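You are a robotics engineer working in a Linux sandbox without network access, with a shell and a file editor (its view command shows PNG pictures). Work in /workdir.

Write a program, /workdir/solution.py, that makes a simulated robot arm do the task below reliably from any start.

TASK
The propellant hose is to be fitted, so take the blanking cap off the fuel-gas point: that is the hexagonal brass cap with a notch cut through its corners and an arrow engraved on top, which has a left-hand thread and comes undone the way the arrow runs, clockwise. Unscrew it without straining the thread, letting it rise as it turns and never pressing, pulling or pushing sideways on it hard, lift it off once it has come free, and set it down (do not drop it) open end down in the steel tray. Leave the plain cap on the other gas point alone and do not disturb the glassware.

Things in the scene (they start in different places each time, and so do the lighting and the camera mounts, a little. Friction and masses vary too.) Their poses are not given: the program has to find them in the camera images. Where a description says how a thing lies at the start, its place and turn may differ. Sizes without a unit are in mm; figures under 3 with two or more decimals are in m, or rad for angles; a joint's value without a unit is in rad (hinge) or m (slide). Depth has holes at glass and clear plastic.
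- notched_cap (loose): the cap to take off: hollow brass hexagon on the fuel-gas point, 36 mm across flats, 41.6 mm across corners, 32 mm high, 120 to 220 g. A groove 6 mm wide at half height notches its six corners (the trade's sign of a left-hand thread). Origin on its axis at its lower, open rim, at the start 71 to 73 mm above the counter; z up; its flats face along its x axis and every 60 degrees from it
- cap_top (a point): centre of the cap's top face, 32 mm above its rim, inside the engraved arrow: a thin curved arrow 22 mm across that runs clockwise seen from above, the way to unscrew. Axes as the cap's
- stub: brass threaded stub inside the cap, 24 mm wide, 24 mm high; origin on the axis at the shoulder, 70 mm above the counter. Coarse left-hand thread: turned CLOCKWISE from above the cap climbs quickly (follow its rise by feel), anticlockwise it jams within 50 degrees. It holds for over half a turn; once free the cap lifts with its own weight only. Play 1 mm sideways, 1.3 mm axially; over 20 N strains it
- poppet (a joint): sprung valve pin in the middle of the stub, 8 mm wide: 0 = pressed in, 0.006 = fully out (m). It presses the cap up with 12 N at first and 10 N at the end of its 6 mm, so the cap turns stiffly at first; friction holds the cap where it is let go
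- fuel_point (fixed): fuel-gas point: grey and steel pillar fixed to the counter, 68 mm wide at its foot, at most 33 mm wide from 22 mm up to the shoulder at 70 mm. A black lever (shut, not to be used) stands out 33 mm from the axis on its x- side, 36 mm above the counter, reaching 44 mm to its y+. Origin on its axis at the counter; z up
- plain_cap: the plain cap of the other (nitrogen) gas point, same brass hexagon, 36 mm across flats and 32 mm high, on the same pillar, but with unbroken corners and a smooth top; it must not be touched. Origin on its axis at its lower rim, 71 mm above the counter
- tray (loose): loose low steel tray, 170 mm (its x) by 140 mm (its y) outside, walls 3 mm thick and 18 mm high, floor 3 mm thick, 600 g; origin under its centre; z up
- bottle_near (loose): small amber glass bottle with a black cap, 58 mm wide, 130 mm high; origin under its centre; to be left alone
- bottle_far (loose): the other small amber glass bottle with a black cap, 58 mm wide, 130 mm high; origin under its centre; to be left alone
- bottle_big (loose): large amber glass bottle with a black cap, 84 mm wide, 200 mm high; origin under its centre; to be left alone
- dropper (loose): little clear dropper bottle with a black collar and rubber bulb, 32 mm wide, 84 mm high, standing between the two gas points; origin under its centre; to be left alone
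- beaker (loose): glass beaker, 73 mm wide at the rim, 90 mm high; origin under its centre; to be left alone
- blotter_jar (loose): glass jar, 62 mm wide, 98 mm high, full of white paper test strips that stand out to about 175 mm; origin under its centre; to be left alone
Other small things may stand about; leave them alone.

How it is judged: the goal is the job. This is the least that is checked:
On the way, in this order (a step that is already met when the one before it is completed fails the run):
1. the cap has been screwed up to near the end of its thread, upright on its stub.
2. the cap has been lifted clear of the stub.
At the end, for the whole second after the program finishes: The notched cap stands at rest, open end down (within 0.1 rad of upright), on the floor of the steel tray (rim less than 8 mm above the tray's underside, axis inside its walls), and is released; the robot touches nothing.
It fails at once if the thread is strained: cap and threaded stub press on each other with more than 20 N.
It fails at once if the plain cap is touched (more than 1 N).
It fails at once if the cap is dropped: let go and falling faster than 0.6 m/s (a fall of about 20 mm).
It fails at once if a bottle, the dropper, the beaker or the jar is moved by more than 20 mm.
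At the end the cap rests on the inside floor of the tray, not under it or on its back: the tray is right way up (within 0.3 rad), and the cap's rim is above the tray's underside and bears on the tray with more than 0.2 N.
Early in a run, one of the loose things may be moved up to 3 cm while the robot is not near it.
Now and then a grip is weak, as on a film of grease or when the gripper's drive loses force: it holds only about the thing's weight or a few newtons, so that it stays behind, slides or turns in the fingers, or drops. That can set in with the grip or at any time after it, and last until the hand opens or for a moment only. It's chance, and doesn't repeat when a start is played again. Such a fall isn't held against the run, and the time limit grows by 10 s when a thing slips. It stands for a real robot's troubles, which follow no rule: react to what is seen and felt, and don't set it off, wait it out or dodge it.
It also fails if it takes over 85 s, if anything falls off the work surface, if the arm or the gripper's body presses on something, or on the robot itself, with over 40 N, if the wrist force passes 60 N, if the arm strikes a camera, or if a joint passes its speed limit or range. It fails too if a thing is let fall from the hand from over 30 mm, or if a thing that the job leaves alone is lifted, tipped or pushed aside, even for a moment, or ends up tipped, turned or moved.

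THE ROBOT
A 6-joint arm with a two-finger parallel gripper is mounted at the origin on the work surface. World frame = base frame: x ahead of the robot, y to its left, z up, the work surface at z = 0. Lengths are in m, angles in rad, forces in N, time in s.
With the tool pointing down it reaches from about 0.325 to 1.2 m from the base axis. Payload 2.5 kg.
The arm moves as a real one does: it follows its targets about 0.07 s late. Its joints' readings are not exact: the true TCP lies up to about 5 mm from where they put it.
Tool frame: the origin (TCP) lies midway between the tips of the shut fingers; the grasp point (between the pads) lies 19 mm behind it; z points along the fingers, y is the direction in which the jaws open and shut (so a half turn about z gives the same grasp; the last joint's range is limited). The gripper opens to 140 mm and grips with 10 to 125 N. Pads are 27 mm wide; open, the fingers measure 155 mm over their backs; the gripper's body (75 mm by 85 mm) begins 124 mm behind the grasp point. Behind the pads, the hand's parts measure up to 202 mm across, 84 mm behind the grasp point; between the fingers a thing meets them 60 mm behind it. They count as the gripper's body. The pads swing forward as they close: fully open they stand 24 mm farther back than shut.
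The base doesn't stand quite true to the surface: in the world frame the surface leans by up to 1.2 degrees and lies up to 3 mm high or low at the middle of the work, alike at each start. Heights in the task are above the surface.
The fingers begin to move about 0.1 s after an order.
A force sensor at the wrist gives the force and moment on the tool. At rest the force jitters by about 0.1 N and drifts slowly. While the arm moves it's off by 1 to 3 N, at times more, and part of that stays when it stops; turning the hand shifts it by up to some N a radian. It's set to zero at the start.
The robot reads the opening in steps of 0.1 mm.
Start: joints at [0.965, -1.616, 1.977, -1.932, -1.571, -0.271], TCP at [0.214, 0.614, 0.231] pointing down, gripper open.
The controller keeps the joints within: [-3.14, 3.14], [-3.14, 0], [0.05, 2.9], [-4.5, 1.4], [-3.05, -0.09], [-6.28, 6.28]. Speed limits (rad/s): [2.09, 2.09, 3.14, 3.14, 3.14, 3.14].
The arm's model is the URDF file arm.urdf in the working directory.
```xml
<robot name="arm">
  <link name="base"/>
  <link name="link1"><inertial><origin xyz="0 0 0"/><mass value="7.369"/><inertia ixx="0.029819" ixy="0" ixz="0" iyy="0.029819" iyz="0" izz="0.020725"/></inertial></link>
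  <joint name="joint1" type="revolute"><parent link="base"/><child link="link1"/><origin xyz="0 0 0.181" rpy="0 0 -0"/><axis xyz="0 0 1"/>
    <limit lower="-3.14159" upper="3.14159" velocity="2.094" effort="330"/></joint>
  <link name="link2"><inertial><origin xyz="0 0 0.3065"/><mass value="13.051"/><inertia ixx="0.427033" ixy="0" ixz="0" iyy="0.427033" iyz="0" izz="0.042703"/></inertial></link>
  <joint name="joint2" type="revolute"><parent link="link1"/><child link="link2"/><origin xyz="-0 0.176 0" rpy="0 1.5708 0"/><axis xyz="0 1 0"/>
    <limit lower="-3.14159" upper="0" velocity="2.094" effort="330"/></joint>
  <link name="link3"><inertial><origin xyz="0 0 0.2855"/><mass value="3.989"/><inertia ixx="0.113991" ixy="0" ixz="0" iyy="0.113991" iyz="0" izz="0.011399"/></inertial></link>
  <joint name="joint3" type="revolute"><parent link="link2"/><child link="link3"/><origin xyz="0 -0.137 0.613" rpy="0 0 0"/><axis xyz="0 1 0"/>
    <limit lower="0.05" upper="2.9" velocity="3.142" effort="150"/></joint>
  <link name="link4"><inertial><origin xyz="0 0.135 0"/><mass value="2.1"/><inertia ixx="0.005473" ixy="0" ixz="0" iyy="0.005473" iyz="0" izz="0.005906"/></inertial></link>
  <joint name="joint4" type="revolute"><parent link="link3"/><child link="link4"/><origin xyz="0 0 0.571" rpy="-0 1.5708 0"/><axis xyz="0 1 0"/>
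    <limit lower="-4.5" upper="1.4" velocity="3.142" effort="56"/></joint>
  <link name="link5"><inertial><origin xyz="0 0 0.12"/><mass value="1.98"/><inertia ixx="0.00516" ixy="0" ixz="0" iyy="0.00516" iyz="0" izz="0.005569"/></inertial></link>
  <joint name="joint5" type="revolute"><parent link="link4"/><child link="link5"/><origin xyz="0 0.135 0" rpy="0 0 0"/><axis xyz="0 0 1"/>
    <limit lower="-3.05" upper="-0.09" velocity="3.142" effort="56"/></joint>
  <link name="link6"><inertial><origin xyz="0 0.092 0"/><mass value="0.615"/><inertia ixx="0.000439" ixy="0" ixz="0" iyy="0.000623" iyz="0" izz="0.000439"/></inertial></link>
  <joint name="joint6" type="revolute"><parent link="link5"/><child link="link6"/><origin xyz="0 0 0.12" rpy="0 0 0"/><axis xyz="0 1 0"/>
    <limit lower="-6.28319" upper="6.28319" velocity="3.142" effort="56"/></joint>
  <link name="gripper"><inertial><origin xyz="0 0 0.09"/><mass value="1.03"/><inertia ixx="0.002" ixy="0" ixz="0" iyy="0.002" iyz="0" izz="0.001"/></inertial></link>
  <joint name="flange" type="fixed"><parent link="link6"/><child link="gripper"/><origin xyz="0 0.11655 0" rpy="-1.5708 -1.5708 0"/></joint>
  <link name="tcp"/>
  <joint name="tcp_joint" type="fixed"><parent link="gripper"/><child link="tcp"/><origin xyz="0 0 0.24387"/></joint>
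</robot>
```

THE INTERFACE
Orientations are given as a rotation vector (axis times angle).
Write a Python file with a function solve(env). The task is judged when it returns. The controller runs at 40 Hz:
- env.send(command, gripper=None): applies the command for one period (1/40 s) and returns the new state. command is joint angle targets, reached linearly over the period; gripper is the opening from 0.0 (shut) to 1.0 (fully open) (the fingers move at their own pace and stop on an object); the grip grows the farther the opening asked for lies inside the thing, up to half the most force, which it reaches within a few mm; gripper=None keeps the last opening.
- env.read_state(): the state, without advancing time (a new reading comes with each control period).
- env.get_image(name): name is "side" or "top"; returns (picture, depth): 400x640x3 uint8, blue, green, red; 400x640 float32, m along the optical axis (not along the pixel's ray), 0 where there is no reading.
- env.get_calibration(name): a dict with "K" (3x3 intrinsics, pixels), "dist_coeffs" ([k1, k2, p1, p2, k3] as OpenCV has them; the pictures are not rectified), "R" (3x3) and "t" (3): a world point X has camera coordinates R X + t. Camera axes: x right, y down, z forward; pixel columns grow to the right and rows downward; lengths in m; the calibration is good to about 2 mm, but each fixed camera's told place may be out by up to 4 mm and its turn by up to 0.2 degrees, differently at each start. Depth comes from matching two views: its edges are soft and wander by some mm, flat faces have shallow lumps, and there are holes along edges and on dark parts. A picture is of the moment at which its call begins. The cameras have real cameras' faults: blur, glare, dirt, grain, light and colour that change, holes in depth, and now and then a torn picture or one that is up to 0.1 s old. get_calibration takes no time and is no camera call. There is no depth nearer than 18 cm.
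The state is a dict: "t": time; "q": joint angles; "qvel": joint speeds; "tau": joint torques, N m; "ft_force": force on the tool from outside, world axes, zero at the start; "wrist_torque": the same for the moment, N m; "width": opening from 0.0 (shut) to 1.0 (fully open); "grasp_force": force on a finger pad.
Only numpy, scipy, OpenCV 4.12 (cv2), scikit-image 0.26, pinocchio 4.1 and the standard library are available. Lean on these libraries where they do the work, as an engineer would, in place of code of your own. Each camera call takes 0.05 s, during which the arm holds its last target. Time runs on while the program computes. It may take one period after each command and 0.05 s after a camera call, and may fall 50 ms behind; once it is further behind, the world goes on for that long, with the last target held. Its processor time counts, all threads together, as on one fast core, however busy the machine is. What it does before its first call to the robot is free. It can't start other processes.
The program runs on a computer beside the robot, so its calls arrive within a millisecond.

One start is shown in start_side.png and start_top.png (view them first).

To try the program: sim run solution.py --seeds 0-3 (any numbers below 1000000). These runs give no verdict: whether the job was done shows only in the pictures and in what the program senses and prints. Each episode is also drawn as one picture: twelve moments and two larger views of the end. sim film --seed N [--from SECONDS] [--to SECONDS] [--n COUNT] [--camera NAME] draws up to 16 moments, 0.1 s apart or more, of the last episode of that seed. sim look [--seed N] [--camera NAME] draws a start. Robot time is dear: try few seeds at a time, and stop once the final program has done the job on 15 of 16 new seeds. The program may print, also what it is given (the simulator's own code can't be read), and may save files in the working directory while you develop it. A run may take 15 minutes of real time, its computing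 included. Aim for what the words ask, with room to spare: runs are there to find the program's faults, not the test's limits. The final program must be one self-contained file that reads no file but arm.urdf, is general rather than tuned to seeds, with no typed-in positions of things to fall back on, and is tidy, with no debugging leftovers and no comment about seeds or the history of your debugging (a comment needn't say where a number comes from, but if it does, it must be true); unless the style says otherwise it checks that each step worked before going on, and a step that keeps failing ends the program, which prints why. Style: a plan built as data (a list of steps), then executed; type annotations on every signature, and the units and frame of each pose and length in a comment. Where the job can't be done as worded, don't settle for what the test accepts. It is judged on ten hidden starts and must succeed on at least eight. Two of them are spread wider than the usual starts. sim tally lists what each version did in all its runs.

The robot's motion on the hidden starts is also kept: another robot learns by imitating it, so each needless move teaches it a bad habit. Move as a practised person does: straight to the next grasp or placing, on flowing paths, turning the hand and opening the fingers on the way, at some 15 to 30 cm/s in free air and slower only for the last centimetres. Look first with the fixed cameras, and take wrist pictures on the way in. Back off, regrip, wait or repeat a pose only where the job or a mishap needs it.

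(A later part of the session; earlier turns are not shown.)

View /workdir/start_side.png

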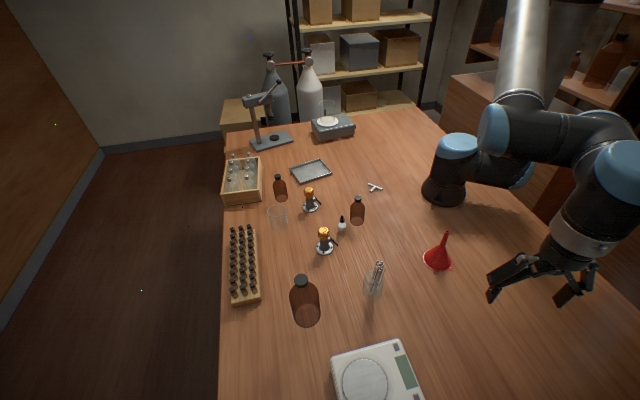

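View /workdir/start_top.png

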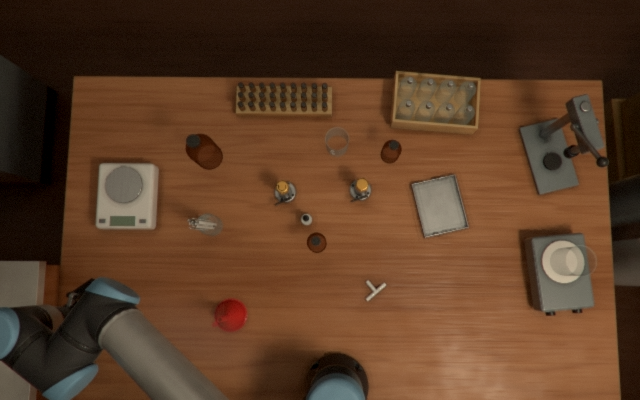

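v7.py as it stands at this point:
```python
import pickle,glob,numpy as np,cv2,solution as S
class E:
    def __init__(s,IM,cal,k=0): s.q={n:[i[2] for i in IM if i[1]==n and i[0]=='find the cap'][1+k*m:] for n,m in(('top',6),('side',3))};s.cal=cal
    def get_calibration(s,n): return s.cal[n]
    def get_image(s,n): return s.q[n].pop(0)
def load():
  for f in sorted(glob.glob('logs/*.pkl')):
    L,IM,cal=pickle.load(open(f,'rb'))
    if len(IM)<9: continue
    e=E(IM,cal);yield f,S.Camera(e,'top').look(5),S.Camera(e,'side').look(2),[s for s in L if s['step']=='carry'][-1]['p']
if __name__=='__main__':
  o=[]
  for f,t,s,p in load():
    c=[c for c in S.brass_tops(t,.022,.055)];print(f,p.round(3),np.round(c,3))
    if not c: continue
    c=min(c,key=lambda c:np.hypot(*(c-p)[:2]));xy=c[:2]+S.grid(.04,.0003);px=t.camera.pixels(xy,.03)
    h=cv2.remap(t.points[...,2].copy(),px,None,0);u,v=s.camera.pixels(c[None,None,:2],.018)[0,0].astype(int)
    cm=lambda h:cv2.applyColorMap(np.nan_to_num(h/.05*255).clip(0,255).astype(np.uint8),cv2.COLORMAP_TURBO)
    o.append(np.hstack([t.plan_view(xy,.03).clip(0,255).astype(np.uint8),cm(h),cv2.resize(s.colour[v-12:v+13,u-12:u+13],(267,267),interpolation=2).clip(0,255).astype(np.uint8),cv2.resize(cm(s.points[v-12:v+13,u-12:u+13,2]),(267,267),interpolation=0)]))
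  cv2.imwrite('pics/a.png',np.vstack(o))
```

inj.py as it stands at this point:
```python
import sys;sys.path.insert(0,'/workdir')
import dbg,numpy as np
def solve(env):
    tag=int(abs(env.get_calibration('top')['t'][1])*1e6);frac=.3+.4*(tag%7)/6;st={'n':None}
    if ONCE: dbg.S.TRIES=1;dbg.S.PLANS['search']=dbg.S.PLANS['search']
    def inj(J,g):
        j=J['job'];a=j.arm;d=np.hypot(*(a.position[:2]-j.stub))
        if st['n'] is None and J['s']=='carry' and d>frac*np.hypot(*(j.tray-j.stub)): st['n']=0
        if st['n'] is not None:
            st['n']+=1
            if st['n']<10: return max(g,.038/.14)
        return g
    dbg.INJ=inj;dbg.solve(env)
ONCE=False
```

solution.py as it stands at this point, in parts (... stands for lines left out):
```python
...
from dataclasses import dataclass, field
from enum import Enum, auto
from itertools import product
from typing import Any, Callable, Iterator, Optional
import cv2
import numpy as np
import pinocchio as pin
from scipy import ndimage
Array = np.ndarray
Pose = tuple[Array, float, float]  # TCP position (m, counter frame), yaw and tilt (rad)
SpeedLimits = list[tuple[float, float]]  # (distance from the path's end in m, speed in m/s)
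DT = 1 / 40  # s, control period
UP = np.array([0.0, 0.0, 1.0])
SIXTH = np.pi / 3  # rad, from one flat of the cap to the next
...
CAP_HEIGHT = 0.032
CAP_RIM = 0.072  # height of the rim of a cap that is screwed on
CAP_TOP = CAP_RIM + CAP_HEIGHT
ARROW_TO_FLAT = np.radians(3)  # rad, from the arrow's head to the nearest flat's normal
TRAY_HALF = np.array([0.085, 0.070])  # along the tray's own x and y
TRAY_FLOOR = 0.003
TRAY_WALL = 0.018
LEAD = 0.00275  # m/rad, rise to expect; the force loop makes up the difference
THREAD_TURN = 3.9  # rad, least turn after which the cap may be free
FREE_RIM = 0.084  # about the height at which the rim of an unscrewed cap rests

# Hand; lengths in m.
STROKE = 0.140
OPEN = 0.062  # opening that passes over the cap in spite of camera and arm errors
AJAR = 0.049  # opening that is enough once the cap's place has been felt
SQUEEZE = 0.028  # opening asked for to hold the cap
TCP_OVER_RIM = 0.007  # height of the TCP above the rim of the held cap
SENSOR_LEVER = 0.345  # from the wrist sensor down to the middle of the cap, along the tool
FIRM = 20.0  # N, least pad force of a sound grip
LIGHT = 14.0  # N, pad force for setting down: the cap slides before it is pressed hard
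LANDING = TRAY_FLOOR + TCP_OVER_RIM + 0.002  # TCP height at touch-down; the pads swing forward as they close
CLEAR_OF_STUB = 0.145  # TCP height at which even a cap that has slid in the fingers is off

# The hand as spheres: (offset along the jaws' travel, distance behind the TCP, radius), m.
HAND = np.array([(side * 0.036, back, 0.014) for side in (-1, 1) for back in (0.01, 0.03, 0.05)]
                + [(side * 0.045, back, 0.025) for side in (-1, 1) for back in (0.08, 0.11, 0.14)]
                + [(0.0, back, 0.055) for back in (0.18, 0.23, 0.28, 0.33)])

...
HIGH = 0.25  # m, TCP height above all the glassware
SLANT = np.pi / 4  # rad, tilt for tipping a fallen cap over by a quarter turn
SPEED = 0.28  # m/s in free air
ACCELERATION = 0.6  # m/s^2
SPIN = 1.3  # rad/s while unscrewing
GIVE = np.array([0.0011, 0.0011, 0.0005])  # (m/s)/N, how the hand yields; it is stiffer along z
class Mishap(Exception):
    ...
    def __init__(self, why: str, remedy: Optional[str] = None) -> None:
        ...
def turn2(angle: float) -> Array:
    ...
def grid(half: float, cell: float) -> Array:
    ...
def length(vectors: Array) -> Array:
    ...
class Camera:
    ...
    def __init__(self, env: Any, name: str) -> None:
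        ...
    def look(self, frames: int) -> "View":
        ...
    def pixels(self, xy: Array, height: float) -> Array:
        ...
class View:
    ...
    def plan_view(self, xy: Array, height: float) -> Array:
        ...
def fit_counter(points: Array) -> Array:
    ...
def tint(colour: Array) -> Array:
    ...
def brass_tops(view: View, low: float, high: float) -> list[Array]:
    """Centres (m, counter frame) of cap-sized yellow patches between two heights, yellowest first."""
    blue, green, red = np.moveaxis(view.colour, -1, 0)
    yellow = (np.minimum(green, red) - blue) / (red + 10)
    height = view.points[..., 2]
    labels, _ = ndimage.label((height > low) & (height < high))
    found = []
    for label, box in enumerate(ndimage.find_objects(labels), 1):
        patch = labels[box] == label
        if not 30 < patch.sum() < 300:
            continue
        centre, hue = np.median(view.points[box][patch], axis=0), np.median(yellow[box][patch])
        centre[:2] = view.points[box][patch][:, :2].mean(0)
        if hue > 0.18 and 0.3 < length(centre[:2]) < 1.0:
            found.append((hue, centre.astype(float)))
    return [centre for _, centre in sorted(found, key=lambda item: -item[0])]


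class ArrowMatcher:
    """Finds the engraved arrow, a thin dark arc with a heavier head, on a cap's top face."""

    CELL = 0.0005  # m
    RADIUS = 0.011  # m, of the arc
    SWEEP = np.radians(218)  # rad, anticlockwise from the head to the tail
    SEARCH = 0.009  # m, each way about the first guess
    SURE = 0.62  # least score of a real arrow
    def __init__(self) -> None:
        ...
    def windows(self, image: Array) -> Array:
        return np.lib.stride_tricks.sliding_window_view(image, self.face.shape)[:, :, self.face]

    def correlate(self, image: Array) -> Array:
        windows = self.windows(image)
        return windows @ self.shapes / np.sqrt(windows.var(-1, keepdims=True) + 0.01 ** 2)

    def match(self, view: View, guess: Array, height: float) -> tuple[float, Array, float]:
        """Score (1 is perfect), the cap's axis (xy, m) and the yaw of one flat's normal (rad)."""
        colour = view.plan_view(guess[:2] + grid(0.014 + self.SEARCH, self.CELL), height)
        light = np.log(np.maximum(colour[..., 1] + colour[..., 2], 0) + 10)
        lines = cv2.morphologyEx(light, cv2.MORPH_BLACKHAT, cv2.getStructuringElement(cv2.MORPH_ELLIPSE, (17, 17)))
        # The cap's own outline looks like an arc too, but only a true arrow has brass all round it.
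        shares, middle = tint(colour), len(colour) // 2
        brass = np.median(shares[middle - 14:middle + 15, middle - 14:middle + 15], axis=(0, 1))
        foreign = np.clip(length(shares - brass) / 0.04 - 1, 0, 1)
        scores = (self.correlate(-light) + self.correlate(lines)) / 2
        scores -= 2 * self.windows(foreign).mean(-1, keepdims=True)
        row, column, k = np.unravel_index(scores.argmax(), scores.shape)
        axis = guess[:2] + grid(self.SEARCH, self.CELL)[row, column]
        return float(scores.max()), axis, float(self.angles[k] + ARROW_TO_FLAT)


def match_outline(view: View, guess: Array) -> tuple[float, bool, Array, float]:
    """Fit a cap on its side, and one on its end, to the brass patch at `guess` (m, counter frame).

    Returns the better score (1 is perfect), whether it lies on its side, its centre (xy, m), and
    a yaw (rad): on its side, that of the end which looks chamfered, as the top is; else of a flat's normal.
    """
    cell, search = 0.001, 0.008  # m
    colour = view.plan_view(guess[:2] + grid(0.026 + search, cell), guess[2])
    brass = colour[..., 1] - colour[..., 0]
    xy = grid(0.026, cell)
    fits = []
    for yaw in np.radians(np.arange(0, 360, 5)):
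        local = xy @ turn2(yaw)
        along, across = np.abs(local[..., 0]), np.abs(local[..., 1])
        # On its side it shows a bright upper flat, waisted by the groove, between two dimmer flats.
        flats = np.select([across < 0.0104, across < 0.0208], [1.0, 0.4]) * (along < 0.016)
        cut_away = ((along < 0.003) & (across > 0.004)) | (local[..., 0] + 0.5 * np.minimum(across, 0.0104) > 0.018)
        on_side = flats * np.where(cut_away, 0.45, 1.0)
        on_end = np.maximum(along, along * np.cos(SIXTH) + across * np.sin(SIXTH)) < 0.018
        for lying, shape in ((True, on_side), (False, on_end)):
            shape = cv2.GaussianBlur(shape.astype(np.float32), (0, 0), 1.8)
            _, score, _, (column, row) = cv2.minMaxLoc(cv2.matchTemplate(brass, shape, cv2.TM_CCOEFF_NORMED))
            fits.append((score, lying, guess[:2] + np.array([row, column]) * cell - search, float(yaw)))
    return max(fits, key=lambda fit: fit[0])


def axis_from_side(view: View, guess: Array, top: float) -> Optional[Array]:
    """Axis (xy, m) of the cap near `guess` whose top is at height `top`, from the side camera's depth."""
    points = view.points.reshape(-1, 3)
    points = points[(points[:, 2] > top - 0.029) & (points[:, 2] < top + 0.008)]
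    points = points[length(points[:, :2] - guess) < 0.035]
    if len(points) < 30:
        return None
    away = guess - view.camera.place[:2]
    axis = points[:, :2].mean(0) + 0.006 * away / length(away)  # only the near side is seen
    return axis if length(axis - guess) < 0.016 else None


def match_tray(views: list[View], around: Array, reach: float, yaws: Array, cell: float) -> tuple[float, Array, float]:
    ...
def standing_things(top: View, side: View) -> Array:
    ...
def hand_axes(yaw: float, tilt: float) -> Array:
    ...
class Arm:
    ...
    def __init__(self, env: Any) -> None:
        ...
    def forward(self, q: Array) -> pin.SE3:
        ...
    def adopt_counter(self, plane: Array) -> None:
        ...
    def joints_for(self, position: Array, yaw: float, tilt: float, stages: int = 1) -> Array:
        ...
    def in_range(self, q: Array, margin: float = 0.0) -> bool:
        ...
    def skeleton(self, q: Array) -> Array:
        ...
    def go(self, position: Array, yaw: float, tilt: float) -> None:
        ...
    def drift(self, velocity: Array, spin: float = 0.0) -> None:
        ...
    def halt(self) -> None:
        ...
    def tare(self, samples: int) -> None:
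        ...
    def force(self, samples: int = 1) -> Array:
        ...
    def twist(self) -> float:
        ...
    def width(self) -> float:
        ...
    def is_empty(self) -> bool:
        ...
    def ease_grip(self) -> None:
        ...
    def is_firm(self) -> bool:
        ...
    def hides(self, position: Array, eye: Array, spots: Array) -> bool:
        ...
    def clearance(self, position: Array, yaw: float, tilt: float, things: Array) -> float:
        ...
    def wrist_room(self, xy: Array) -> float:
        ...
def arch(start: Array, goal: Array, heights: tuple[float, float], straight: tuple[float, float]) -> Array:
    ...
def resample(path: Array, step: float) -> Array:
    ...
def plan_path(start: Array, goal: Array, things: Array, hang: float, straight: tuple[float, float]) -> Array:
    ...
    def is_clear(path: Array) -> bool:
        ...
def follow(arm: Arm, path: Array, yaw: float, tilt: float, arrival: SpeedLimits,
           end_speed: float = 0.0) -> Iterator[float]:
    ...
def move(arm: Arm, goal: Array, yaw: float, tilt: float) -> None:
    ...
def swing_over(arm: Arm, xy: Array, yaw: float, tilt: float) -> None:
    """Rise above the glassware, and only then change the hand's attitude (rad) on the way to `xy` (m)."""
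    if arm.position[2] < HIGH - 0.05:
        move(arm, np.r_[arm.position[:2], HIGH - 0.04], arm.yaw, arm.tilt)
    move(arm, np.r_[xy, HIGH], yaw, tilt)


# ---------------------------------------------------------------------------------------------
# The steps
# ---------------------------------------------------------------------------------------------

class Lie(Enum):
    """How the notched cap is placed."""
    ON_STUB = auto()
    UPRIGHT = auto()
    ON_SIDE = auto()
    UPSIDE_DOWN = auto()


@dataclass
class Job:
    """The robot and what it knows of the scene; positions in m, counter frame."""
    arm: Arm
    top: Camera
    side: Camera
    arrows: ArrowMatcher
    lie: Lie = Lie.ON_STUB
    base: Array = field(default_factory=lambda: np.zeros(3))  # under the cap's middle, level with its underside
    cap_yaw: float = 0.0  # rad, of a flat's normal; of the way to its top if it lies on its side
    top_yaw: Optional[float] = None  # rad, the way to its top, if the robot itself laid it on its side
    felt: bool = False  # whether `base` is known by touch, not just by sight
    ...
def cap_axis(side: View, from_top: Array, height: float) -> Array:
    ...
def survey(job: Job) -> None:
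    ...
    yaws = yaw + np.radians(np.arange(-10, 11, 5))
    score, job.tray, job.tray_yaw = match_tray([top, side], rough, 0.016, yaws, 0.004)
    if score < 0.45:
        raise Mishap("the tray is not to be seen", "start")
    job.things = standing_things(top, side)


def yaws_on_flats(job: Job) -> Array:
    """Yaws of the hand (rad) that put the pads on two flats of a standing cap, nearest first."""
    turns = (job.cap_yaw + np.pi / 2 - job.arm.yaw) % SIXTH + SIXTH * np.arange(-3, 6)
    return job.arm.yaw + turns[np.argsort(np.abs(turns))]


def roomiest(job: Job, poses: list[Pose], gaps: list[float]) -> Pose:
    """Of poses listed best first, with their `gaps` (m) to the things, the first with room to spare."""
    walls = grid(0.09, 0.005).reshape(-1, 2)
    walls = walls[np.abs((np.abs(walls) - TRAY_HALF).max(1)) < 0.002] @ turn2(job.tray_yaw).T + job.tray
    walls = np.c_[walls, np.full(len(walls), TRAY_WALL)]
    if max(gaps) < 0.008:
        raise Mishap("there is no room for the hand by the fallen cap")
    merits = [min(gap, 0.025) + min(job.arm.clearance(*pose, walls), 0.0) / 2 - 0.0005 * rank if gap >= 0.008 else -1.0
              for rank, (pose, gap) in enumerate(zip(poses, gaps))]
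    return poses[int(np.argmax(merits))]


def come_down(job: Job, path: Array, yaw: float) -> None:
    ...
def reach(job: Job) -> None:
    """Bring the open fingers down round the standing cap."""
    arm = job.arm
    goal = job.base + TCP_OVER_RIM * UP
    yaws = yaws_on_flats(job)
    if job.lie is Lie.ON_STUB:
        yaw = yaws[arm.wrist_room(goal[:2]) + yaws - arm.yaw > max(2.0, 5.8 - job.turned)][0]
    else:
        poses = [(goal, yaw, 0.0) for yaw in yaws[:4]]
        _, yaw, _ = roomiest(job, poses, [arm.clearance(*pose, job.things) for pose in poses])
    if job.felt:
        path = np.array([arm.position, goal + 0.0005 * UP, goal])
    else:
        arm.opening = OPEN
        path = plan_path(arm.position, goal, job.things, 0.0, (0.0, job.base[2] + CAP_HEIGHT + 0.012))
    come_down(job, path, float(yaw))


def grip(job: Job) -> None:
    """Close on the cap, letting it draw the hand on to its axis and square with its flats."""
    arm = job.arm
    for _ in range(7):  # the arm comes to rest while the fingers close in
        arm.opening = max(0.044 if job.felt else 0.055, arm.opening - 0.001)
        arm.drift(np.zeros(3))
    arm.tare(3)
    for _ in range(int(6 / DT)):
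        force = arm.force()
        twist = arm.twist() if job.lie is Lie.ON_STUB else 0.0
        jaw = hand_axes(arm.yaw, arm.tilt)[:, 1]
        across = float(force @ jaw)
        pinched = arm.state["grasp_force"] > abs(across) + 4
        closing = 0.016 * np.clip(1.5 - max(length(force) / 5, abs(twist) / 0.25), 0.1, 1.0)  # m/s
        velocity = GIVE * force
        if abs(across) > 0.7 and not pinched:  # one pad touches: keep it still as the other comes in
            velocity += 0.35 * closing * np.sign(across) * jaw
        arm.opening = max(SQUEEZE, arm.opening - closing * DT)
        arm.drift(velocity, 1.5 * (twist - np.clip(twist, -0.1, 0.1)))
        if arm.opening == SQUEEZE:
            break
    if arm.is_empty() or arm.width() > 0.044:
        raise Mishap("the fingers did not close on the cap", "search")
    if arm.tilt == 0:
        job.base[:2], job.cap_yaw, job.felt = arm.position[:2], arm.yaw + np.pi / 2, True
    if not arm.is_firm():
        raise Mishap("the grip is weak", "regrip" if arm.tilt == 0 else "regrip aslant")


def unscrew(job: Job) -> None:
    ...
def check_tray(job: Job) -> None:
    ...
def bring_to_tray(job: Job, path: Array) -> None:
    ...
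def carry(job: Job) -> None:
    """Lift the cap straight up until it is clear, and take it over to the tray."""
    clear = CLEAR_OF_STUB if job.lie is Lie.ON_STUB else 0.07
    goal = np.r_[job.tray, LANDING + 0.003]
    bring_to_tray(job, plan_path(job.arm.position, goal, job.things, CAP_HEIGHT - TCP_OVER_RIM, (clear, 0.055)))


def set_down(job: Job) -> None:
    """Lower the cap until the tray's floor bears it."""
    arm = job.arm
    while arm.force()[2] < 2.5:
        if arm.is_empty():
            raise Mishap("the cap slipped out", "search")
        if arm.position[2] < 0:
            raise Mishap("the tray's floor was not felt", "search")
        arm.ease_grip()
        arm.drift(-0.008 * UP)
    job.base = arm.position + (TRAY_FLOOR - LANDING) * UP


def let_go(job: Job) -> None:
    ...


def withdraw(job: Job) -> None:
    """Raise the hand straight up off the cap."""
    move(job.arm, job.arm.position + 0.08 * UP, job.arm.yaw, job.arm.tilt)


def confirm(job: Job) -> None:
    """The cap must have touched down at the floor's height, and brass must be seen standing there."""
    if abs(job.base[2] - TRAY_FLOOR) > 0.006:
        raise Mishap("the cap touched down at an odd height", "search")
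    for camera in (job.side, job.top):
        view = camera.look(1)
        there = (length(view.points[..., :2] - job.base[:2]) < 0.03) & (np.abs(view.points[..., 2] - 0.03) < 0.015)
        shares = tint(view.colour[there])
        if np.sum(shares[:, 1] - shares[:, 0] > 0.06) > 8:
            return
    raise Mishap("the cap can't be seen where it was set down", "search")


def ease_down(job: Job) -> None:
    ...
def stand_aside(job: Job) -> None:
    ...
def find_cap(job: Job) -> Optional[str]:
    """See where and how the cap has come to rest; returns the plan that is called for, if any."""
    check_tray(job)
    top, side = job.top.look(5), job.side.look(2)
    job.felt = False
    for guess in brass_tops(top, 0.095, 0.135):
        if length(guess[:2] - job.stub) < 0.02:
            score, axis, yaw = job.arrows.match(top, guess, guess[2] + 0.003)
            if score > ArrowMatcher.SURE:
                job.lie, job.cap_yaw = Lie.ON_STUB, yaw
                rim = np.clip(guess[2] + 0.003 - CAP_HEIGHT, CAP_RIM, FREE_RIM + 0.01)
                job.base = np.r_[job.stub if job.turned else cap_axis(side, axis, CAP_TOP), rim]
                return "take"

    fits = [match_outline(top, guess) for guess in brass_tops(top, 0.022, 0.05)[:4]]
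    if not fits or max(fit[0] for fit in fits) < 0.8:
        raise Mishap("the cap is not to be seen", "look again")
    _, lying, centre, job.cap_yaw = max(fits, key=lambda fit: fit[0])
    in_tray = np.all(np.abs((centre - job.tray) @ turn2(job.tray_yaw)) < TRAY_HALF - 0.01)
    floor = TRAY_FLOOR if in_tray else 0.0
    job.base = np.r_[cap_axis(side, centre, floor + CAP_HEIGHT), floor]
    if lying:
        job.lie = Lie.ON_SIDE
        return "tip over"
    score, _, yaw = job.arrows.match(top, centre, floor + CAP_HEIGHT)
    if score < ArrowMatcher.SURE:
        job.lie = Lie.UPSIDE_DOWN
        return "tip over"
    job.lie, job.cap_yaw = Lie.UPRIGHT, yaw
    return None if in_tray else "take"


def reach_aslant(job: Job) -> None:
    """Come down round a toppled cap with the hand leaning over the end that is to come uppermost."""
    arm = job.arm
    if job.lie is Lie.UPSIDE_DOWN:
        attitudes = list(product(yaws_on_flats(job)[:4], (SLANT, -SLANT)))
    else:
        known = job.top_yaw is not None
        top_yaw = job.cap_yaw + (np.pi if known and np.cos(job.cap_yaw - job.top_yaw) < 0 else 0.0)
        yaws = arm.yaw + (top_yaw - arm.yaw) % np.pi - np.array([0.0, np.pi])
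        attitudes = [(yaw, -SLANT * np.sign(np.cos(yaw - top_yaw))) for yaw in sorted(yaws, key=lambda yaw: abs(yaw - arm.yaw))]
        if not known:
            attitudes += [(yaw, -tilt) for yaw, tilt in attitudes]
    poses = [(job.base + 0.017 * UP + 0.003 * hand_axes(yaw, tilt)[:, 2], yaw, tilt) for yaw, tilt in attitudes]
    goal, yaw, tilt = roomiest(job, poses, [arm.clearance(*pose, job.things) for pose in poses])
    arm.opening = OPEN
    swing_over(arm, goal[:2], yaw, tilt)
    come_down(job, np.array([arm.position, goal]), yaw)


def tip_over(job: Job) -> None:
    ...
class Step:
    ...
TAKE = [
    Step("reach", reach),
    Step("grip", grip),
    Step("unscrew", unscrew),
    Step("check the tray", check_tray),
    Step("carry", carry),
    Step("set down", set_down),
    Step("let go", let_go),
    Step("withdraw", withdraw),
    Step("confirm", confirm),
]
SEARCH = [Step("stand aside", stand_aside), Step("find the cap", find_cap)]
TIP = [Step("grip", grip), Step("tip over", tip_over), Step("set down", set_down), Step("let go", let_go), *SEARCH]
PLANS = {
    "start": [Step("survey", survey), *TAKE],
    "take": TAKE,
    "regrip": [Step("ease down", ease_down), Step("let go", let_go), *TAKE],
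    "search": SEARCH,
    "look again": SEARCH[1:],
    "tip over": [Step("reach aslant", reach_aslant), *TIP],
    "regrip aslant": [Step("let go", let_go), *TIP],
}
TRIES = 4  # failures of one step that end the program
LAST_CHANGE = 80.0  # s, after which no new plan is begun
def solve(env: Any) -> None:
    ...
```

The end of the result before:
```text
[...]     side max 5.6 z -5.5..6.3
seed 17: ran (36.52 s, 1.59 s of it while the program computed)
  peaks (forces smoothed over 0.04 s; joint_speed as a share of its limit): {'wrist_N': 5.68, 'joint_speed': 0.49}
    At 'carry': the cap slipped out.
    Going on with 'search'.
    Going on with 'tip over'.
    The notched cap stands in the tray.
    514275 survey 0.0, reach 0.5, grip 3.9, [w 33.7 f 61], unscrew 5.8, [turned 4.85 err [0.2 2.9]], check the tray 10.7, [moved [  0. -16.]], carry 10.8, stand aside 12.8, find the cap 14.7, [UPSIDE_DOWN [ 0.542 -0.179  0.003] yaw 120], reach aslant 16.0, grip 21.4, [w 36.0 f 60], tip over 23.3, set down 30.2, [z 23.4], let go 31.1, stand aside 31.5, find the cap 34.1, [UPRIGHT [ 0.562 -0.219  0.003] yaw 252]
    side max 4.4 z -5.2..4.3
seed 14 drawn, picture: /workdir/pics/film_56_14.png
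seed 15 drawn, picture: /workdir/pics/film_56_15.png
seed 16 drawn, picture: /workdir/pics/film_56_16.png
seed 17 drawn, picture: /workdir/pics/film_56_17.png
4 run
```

```bash
cd /workdir; cat > v9.py <<'E'
from v7 import *
import sys
A=S.ArrowMatcher();o=[]
for f in sys.argv[1:]:
    L,IM,cal=pickle.load(open('logs/%s.pkl'%f,'rb'));row=[]
    for k in range(3):
        try: e=E(IM,cal,k);t=S.Camera(e,'top').look(5)
        except Exception: row.append(np.zeros((401,401,3),np.uint8));continue
        c=S.brass_tops(t,.022,.05)[0];r=S.match_outline(t,c);print(f,k,c,r,A.match(t,r[2],.035))
        row.append(t.plan_view(c[:2]+S.grid(.06,.0003),.03).clip(0,255).astype(np.uint8))
    o.append(np.hstack(row))
cv2.imwrite('pics/a.png',np.vstack(o))
E
python3 v9.py 513687 536715 514275; sim film --seed 16 --from 19 --to 28 --n 12 --camera side
```

View /workdir/pics/a.png

View /workdir/pics/film_56_17.png

```text
513687 0 [ 0.68345255 -0.25463885  0.03207046] (0.9537726044654846, True, array([ 0.68645255, -0.25363885]), 5.235987755982989) (0.47112882137298584, array([ 0.68495255, -0.24463885]), 5.916666164260778)
513687 1 [ 0.66224742 -0.2236723   0.03042093] (0.9494495987892151, False, array([ 0.66224742, -0.2236723 ]), 0.5235987755982988) (0.6378346085548401, array([ 0.66274742, -0.2236723 ]), 2.722713633111154)
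536715 0 [ 0.39963868 -0.41451642  0.03251414] (0.9531574249267578, True, array([ 0.40063868, -0.41951642]), 3.6651914291880923) (0.24739807844161987, array([ 0.40763868, -0.41801642]), 4.60766922526503)
536715 1 [ 0.40804452 -0.41546443  0.03293796] (0.9506466388702393, True, array([ 0.40904452, -0.41946443]), 4.363323129985824) (0.1956964135169983, array([ 0.41104452, -0.41846443]), 5.707226654021458)
536715 2 [ 0.40834984 -0.41592604  0.03262081] (0.9530051946640015, True, array([ 0.40934984, -0.41992604]), 4.363323129985824) (0.20219936966896057, array([ 0.41134984, -0.41842604]), 5.654866776461628)
514275 0 [ 0.5417853  -0.17393841  0.03380559] (0.9456372261047363, False, array([ 0.5407853 , -0.17593841]), 2.0943951023931953) (0.44079339504241943, array([ 0.5397853 , -0.17443841]), 3.141592653589793)
514275 1 [ 0.56112564 -0.21289338  0.03144192] (0.9644816517829895, False, array([ 0.56012564, -0.21389338]), 0.2617993877991494) (0.8500013947486877, array([ 0.56062564, -0.21589338]), 4.39822971502571)
picture: /workdir/pics/part_0_16.png
```

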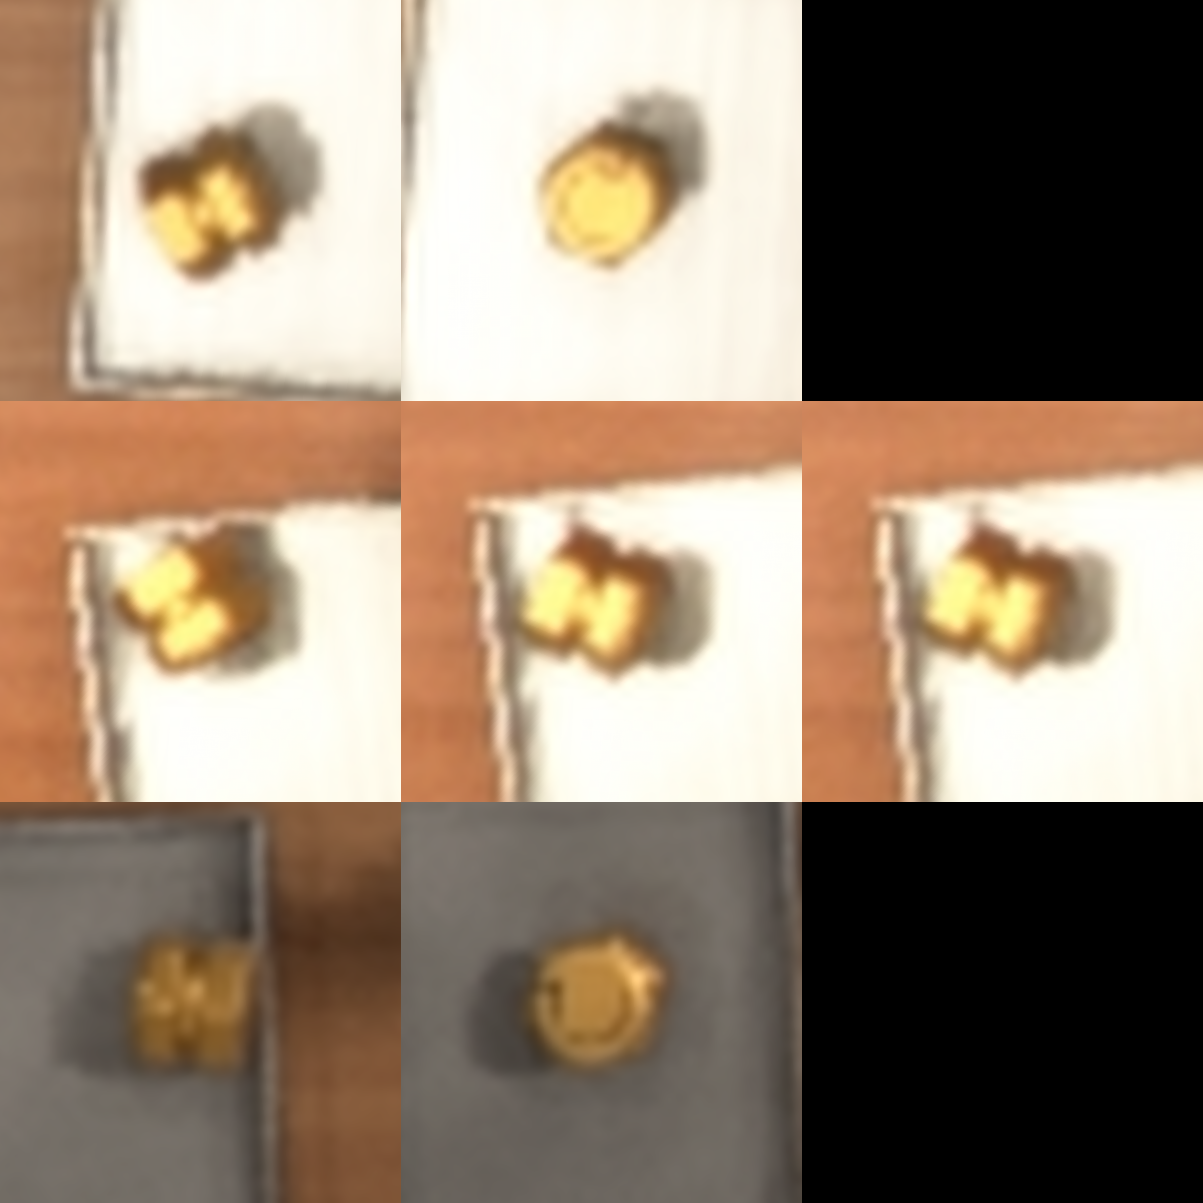

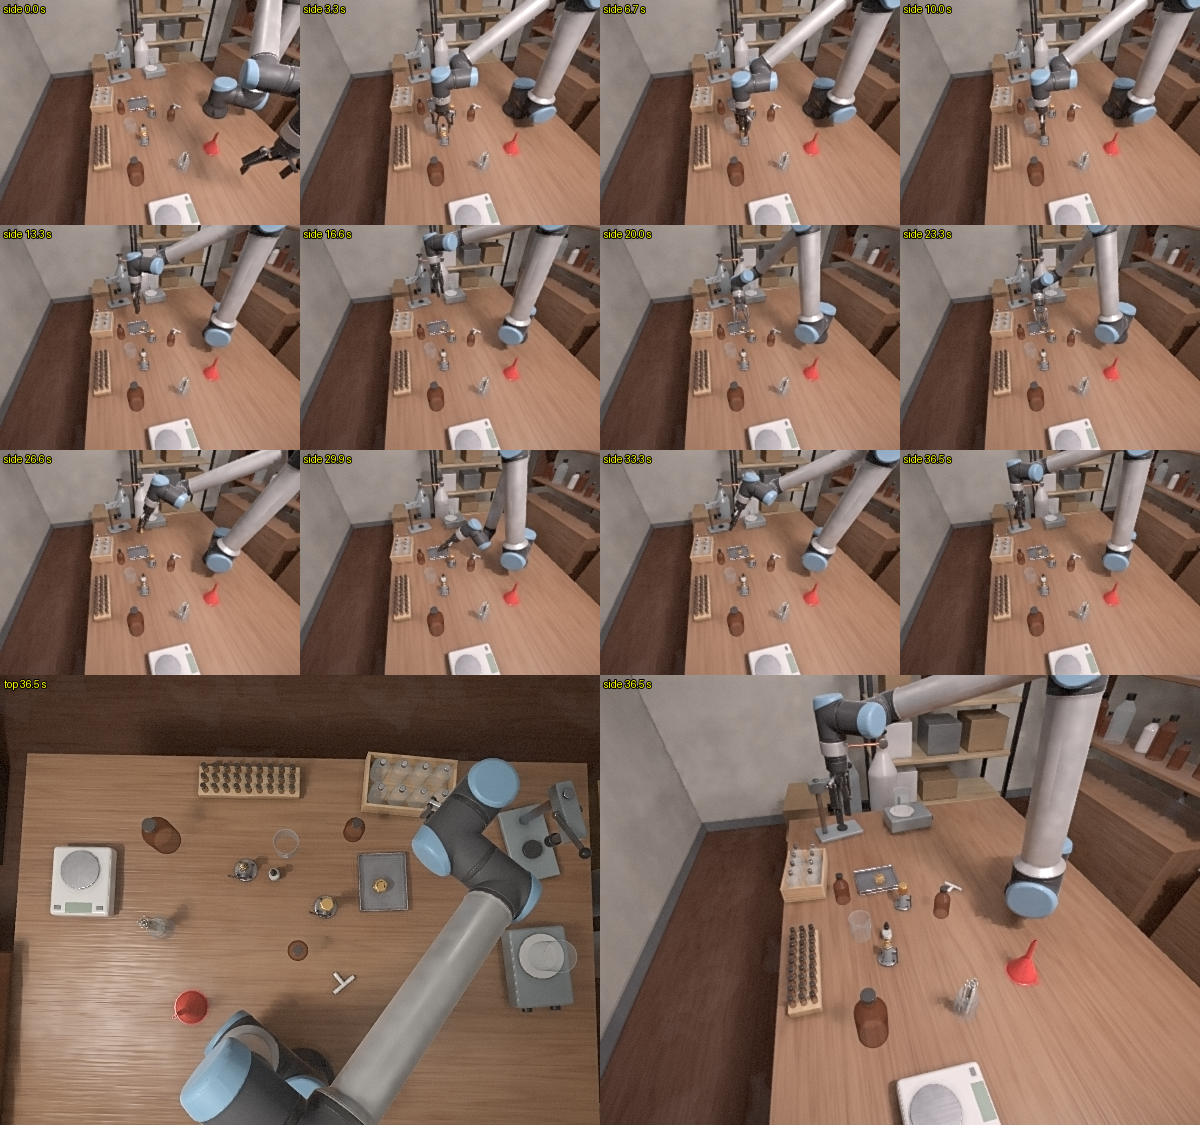

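```bash
cd /workdir; python3 - <<'E'
s=open('solution.py').read()
def rep(a,b,n=1):
    global s
    assert s.count(a)==n,(s.count(a),a);s=s.replace(a,b)
def cut(a,b,new):
    global s
    i=s.index(a);j=s.index(b,i) if b else len(s);s=s[:i]+new+s[j:]
cut('        # On its side it shows','            shape = cv2.Gauss','''        # On its side it shows an upper flat, waisted by the groove, between two flats that may be dimmer.
        cut_away = ((along < 0.003) & (across > 0.004)) | (local[..., 0] + 0.5 * np.minimum(across, 0.0104) > 0.018)
        outline = (along < 0.016) * (across < 0.0208) * np.where(cut_away, 0.45, 1.0)
        shapes = [(True, outline * np.where(across < 0.0104, 1.0, dim)) for dim in (0.4, 0.8)]
        if yaw < SIXTH:
            shapes.append((False, np.maximum(along, along * np.cos(SIXTH) + across * np.sin(SIXTH)) < 0.018))
        for lying, shape in shapes:
''')
rep('''    SEARCH = 0.009  # m, each way about the first guess
''','')
rep('''    def match(self, view: View, guess: Array, height: float) -> tuple[float, Array, float]:
        """Score (1 is perfect), the cap's axis (xy, m) and the yaw of one flat's normal (rad)."""
        colour = view.plan_view(guess[:2] + grid(0.014 + self.SEARCH, self.CELL), height)''','''    def match(self, view: View, guess: Array, height: float, search: float = 0.009) -> tuple[float, Array, float]:
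        """Best fit on a face at `height` (m) within `search` (m) of `guess` (xy, m).

        Returns a score (1 is perfect), the cap's axis (xy, m) and the yaw of one flat's normal (rad).
        """
        colour = view.plan_view(guess[:2] + grid(0.014 + search, self.CELL), height)''')
rep('grid(self.SEARCH, self.CELL)','grid(search, self.CELL)')
rep('SQUEEZE = 0.028','SQUEEZE = 0.024')
rep('''        arm.opening = max(SQUEEZE, arm.opening - closing * DT)
''','''        arm.opening = SQUEEZE if arm.state["grasp_force"] > 45 else max(SQUEEZE, arm.opening - closing * DT)
''')
rep('''        if arm.opening == SQUEEZE:
            break
''','''        if arm.opening == SQUEEZE:
            break
    for _ in range(4):  # the fingers follow their orders a little late
        arm.drift(GIVE * arm.force())
''')
rep('''TCP_OVER_RIM = 0.007  # height of the TCP above the rim of the held cap
''','''HOLD = 0.007  # height of the TCP above the rim of the held cap
''')
rep('''LANDING = TRAY_FLOOR + TCP_OVER_RIM + 0.002  # TCP height at touch-down; the pads swing forward as they close
''','''PAD_SWING = 0.001  # by which the hand rises as the closing pads swing forward
''')
rep('''    felt: bool''','''    hold: float = HOLD  # m, height above `base` at which the TCP takes the cap
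    felt: bool''')
s=s.replace('TCP_OVER_RIM','job.hold')
rep('LANDING + 0.003]','TRAY_FLOOR + job.hold + PAD_SWING + 0.003]')
rep('arm.position + (TRAY_FLOOR - LANDING) * UP','arm.position - (job.hold + PAD_SWING) * UP')
rep('job.things, CAP_HEIGHT - job.hold, (clear, 0.055)','job.things, CAP_HEIGHT - HOLD, (clear, 0.055)')
cut('def yaws_on_flats','def roomiest','''def yaws_on_faces(job: Job) -> Array:
    """Yaws of the hand (rad), nearest first, that put the pads on two flats, or on the ends of a lying cap."""
    period = np.pi if job.lie is Lie.ON_SIDE else SIXTH
    turns = (job.cap_yaw + np.pi / 2 - job.arm.yaw) % period + period * np.arange(-3, 6)
    return job.arm.yaw + turns[np.argsort(np.abs(turns))]


''')
rep('yaws_on_flats','yaws_on_faces',2)
rep('def roomiest(job: Job, poses: list[Pose], gaps: list[float]) -> Pose:','def roomiest(job: Job, poses: list[Pose], gaps: list[float], remedy: Optional[str] = None) -> Pose:')
rep('by the fallen cap")','by the fallen cap", remedy)')
rep('''    goal, yaw, tilt = roomiest(job, poses, [arm.clearance(*pose, job.things) for pose in poses])''','''    goal, yaw, tilt = roomiest(job, poses, [arm.clearance(*pose, job.things) for pose in poses], "take")''')
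rep('round the standing cap."""','round the cap."""')
rep('''        poses = [(goal, yaw, 0.0) for yaw in yaws[:4]]''','''        poses = [(goal, yaw, 0.0) for yaw in yaws if abs(yaw - arm.yaw) < np.pi]''')
rep('''def confirm(job: Job) -> None:
    """The cap must have touched down at the floor's height, and brass must be seen standing there."""
''','''def confirm(job: Job) -> Optional[str]:
    """The cap must have touched down at the floor's height, and brass must be seen standing there."""
    if job.lie in (Lie.ON_SIDE, Lie.UPSIDE_DOWN):
        return "search"  # it was only moved to where there is room to tip it over
''')
rep('''> 8:
            return
''','''> 8:
            return None
''')
rep('''    job.felt = False
    for guess''','''    job.felt, job.hold = False, HOLD
    for guess''')
cut('    in_tray = np.all','def reach_aslant','''    outside = float((np.abs((centre - job.tray) @ turn2(job.tray_yaw)) - TRAY_HALF).max())  # m, beyond the tray's edge
    floor = TRAY_FLOOR if outside < -0.01 else 0.0
    job.base = np.r_[cap_axis(side, centre, floor + CAP_HEIGHT), floor]
    score, _, yaw = job.arrows.match(top, centre, floor + CAP_HEIGHT, search=0.004)
    if not lying and score > ArrowMatcher.SURE - 0.1:
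        job.lie, job.cap_yaw = Lie.UPRIGHT, yaw
        return None if floor else "take"
    job.lie = Lie.ON_SIDE if lying else Lie.UPSIDE_DOWN
    if abs(outside) > 0.045:
        return "tip over"
    job.hold, job.top_yaw = TRAY_WALL + 0.004 - floor, None  # the fingertips stay above the tray's wall
    return "take"


''')
open('solution.py','w').write(s)
E
sed -i 's/r\[2\],.035)/r[2],.035,.004)/' v9.py;python3 v9.py 513687 536715 514275 527182 523090 504658| tr -d '\n' | sed 's/) *\([0-9]\{6\} \)/)\n\1/g'; echo;  sim run inj.py --seeds 16-19 | grep -v -e printed -e Going
```

```text
513687 0 [ 0.68345255 -0.25463885  0.03207046] (0.9537726044654846, True, array([ 0.68645255, -0.25363885]), 5.235987755982989) (0.2968563139438629, array([ 0.68595255, -0.24963885]), 0.15707963267948966)
513687 1 [ 0.66224742 -0.2236723   0.03042093] (0.9494495987892151, False, array([ 0.66224742, -0.2236723 ]), 0.5235987755982988) (0.6382849812507629, array([ 0.66274742, -0.2236723 ]), 2.722713633111154)
536715 0 [ 0.39963868 -0.41451642  0.03251414] (0.9531574249267578, True, array([ 0.40063868, -0.41951642]), 3.6651914291880923) (0.11983925104141235, array([ 0.40463868, -0.41901642]), 4.9218284906240095)
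536715 1 [ 0.40804452 -0.41546443  0.03293796] (0.9506466388702393, True, array([ 0.40904452, -0.41946443]), 4.363323129985824) (0.19714757800102234, array([ 0.41104452, -0.41846443]), 5.707226654021458)
536715 2 [ 0.40834984 -0.41592604  0.03262081] (0.9530051946640015, True, array([ 0.40934984, -0.41992604]), 4.363323129985824) (0.20334389805793762, array([ 0.41134984, -0.41842604]), 5.654866776461628)
514275 0 [ 0.5417853  -0.17393841  0.03380559] (0.9451138377189636, False, array([ 0.5407853 , -0.17593841]), 0.0) (0.4387221336364746, array([ 0.5392853 , -0.17493841]), 3.089232776029963)
514275 1 [ 0.56112564 -0.21289338  0.03144192] (0.9644816517829895, False, array([ 0.56012564, -0.21389338]), 0.2617993877991494) (0.8497661352157593, array([ 0.56062564, -0.21539338]), 4.39822971502571)
527182 0 [ 0.51914853 -0.24342512  0.03117379] (0.9771442413330078, False, array([ 0.52114853, -0.24742512]), 0.0) (0.5152021646499634, array([ 0.51964853, -0.24842512]), 2.617993877991494)
527182 1 [ 0.51898515 -0.24507387  0.0310747 ] (0.9782516956329346, False, array([ 0.52098515, -0.24807387]), 0.0) (0.4969411790370941, array([ 0.51998515, -0.24857387]), 2.617993877991494)
523090 0 [ 0.41755721 -0.20567591  0.03064339] (0.9450860023498535, False, array([ 0.41455721, -0.20367591]), 0.8726646259971648) (0.7726938128471375, array([ 0.41505721, -0.20567591]), 1.884955592153876)
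504658 0 [ 0.46069038 -0.15098234  0.02952378] (0.9455903768539429, False, array([ 0.46169038, -0.15298234]), 0.5235987755982988) (0.774100661277771, array([ 0.45869038, -0.15198234]), 0.5759586531581287)
seed 16: ran (17.47 s, 0.45 s of it while the program computed)
  peaks (forces smoothed over 0.04 s; joint_speed as a share of its limit): {'wrist_N': 4.92, 'joint_speed': 0.41}
    At 'carry': the cap slipped out.
    The notched cap stands in the tray.
    536715 survey 0.1, reach 0.5, grip 4.9, [w 33.3 f 65], unscrew 7.1, [turned 4.72 err [-2.7  4.2]], check the tray 12.0, [moved [ -8. -16.]], carry 12.1, stand aside 13.4, find the cap 15.3, [UPRIGHT [ 0.468 -0.343  0.003] yaw 123]
    side max 3.5 z -4.8..6.1
seed 17: ran (84.28 s, 4.38 s of it while the program computed)
  peaks (forces smoothed over 0.04 s; joint_speed as a share of its limit): {'wrist_N': 14.49, 'joint_speed': 0.45}
    At 'grip': the grip is weak.
    At 'carry': the cap slipped out.
    The notched cap stands in the tray.
    514275 survey 0.1, reach 0.6, grip 4.0, [w 35.4 f 14], ease down 6.3, let go 6.3, reach 6.6, grip 6.7, [w 33.7 f 61], unscrew 7.8, [turned 4.85 err [0.2 3.7]], check the tray 12.7, [moved [  4. -16.]], carry 12.8, stand aside 14.8, find the cap 16.7, [ON_SIDE [ 0.527 -0.257  0.003] yaw 245], reach 17.9, grip 20.9, [w 29.2 f 61], unscrew 23.0, [turned 4.85 err [0.2 3.7]], check the tray 23.0, [moved [  4. -12.]], carry 23.1, set down 25.1, [z 21.8], let go 25.6, withdraw 26.0, confirm 26.7, stand aside 26.7, find the cap 28.6, [ON_SIDE [ 0.575 -0.221  0.003] yaw 65], reach aslant 29.8, grip 35.6, [w 37.0 f 61], tip over 37.3, set down 43.4, [z 26.0], let go 43.9, stand aside 44.4, find the cap 46.9, [UPSIDE_DOWN [ 0.568 -0.217  0.003] yaw 20], reach aslant 48.1, grip 52.9, [w 33.3 f 61], tip over 54.7, set down 60.9, [z 26.4], let go 61.4, stand aside 61.9, find the cap 64.4, [ON_SIDE [ 0.576 -0.218  0.003] yaw 270], reach aslant 66.0, grip 70.3, [w 37.3 f 61], tip over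 72.0, set down 77.8, [z 24.2], let go 78.5, stand aside 79.0, find the cap 81.6, [UPRIGHT [ 0.569 -0.217  0.003] yaw 156]
    side max 4.8 z -5.4..5.1
seed 18: ran (63.2 s, 2.9 s of it while the program computed)
  peaks (forces smoothed over 0.04 s; joint_speed as a share of its limit): {'wrist_N': 8.01, 'joint_speed': 0.53}
    At 'carry': the cap slipped out.
    The notched cap stands in the tray.
    505235 survey 0.1, reach 0.6, grip 4.1, [w 33.7 f 61], unscrew 6.0, [turned 4.91 err [ 0.5 -1.2]], check the tray 10.7, [moved [ 4. 32.]], carry 10.8, stand aside 12.2, find the cap 14.2, [ON_SIDE [ 0.349 -0.145  0.003] yaw 200], reach 15.3, grip 18.5, [w 37.4 f 61], unscrew 20.1, [turned 4.91 err [ 0.5 -1.2]], check the tray 20.1, [moved [ 8. 32.]], carry 20.2, set down 22.2, [z 22.2], let go 22.7, withdraw 22.9, confirm 23.7, stand aside 23.7, find the cap 25.7, [UPSIDE_DOWN [ 0.413 -0.169  0.003] yaw 45], reach aslant 26.8, grip 31.6, [w 33.1 f 61], tip over 33.5, set down 40.0, [z 25.2], let go 40.6, stand aside 41.2, find the cap 43.8, [ON_SIDE [ 0.421 -0.174  0.003] yaw 270], reach aslant 44.9, grip 49.4, [w 37.4 f 56], tip over 50.9, set down 56.7, [z 23.2], let go 57.6, stand aside 58.0, find the cap 60.7, [UPRIGHT [ 0.411 -0.175  0.003] yaw 339]
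    side max 3.8 z -5.4..5.0
seed 19: ran (39.55 s, 1.45 s of it while the program computed)
  peaks (forces smoothed over 0.04 s; joint_speed as a share of its limit): {'wrist_N': 7.41, 'joint_speed': 0.42}
    At 'carry': the cap slipped out.
    At 'grip': the grip is weak.
    The notched cap stands in the tray.
    535378 survey 0.1, reach 0.5, grip 4.6, [w 33.5 f 61], unscrew 6.5, [turned 4.92 err [-2.3 -3.3]], check the tray 11.5, [moved [20. 12.]], carry 11.6, stand aside 12.9, find the cap 14.9, [ON_SIDE [ 0.584 -0.268  0.003] yaw 40], reach aslant 15.9, grip 21.7, [w 41.1 f 4], let go 24.0, grip 24.4, [w 37.4 f 61], tip over 26.0, set down 32.5, [z 18.4], let go 34.0, stand aside 34.4, find the cap 37.0, [UPRIGHT [ 0.56  -0.287  0.003] yaw 330]
    side max 5.3 z -6.0..4.7
seed 16 drawn, picture: /workdir/pics/film_60_16.png
seed 17 drawn, picture: /workdir/pics/film_60_17.png
seed 18 drawn, picture: /workdir/pics/film_60_18.png
seed 19 drawn, picture: /workdir/pics/film_60_19.png
4 run
```

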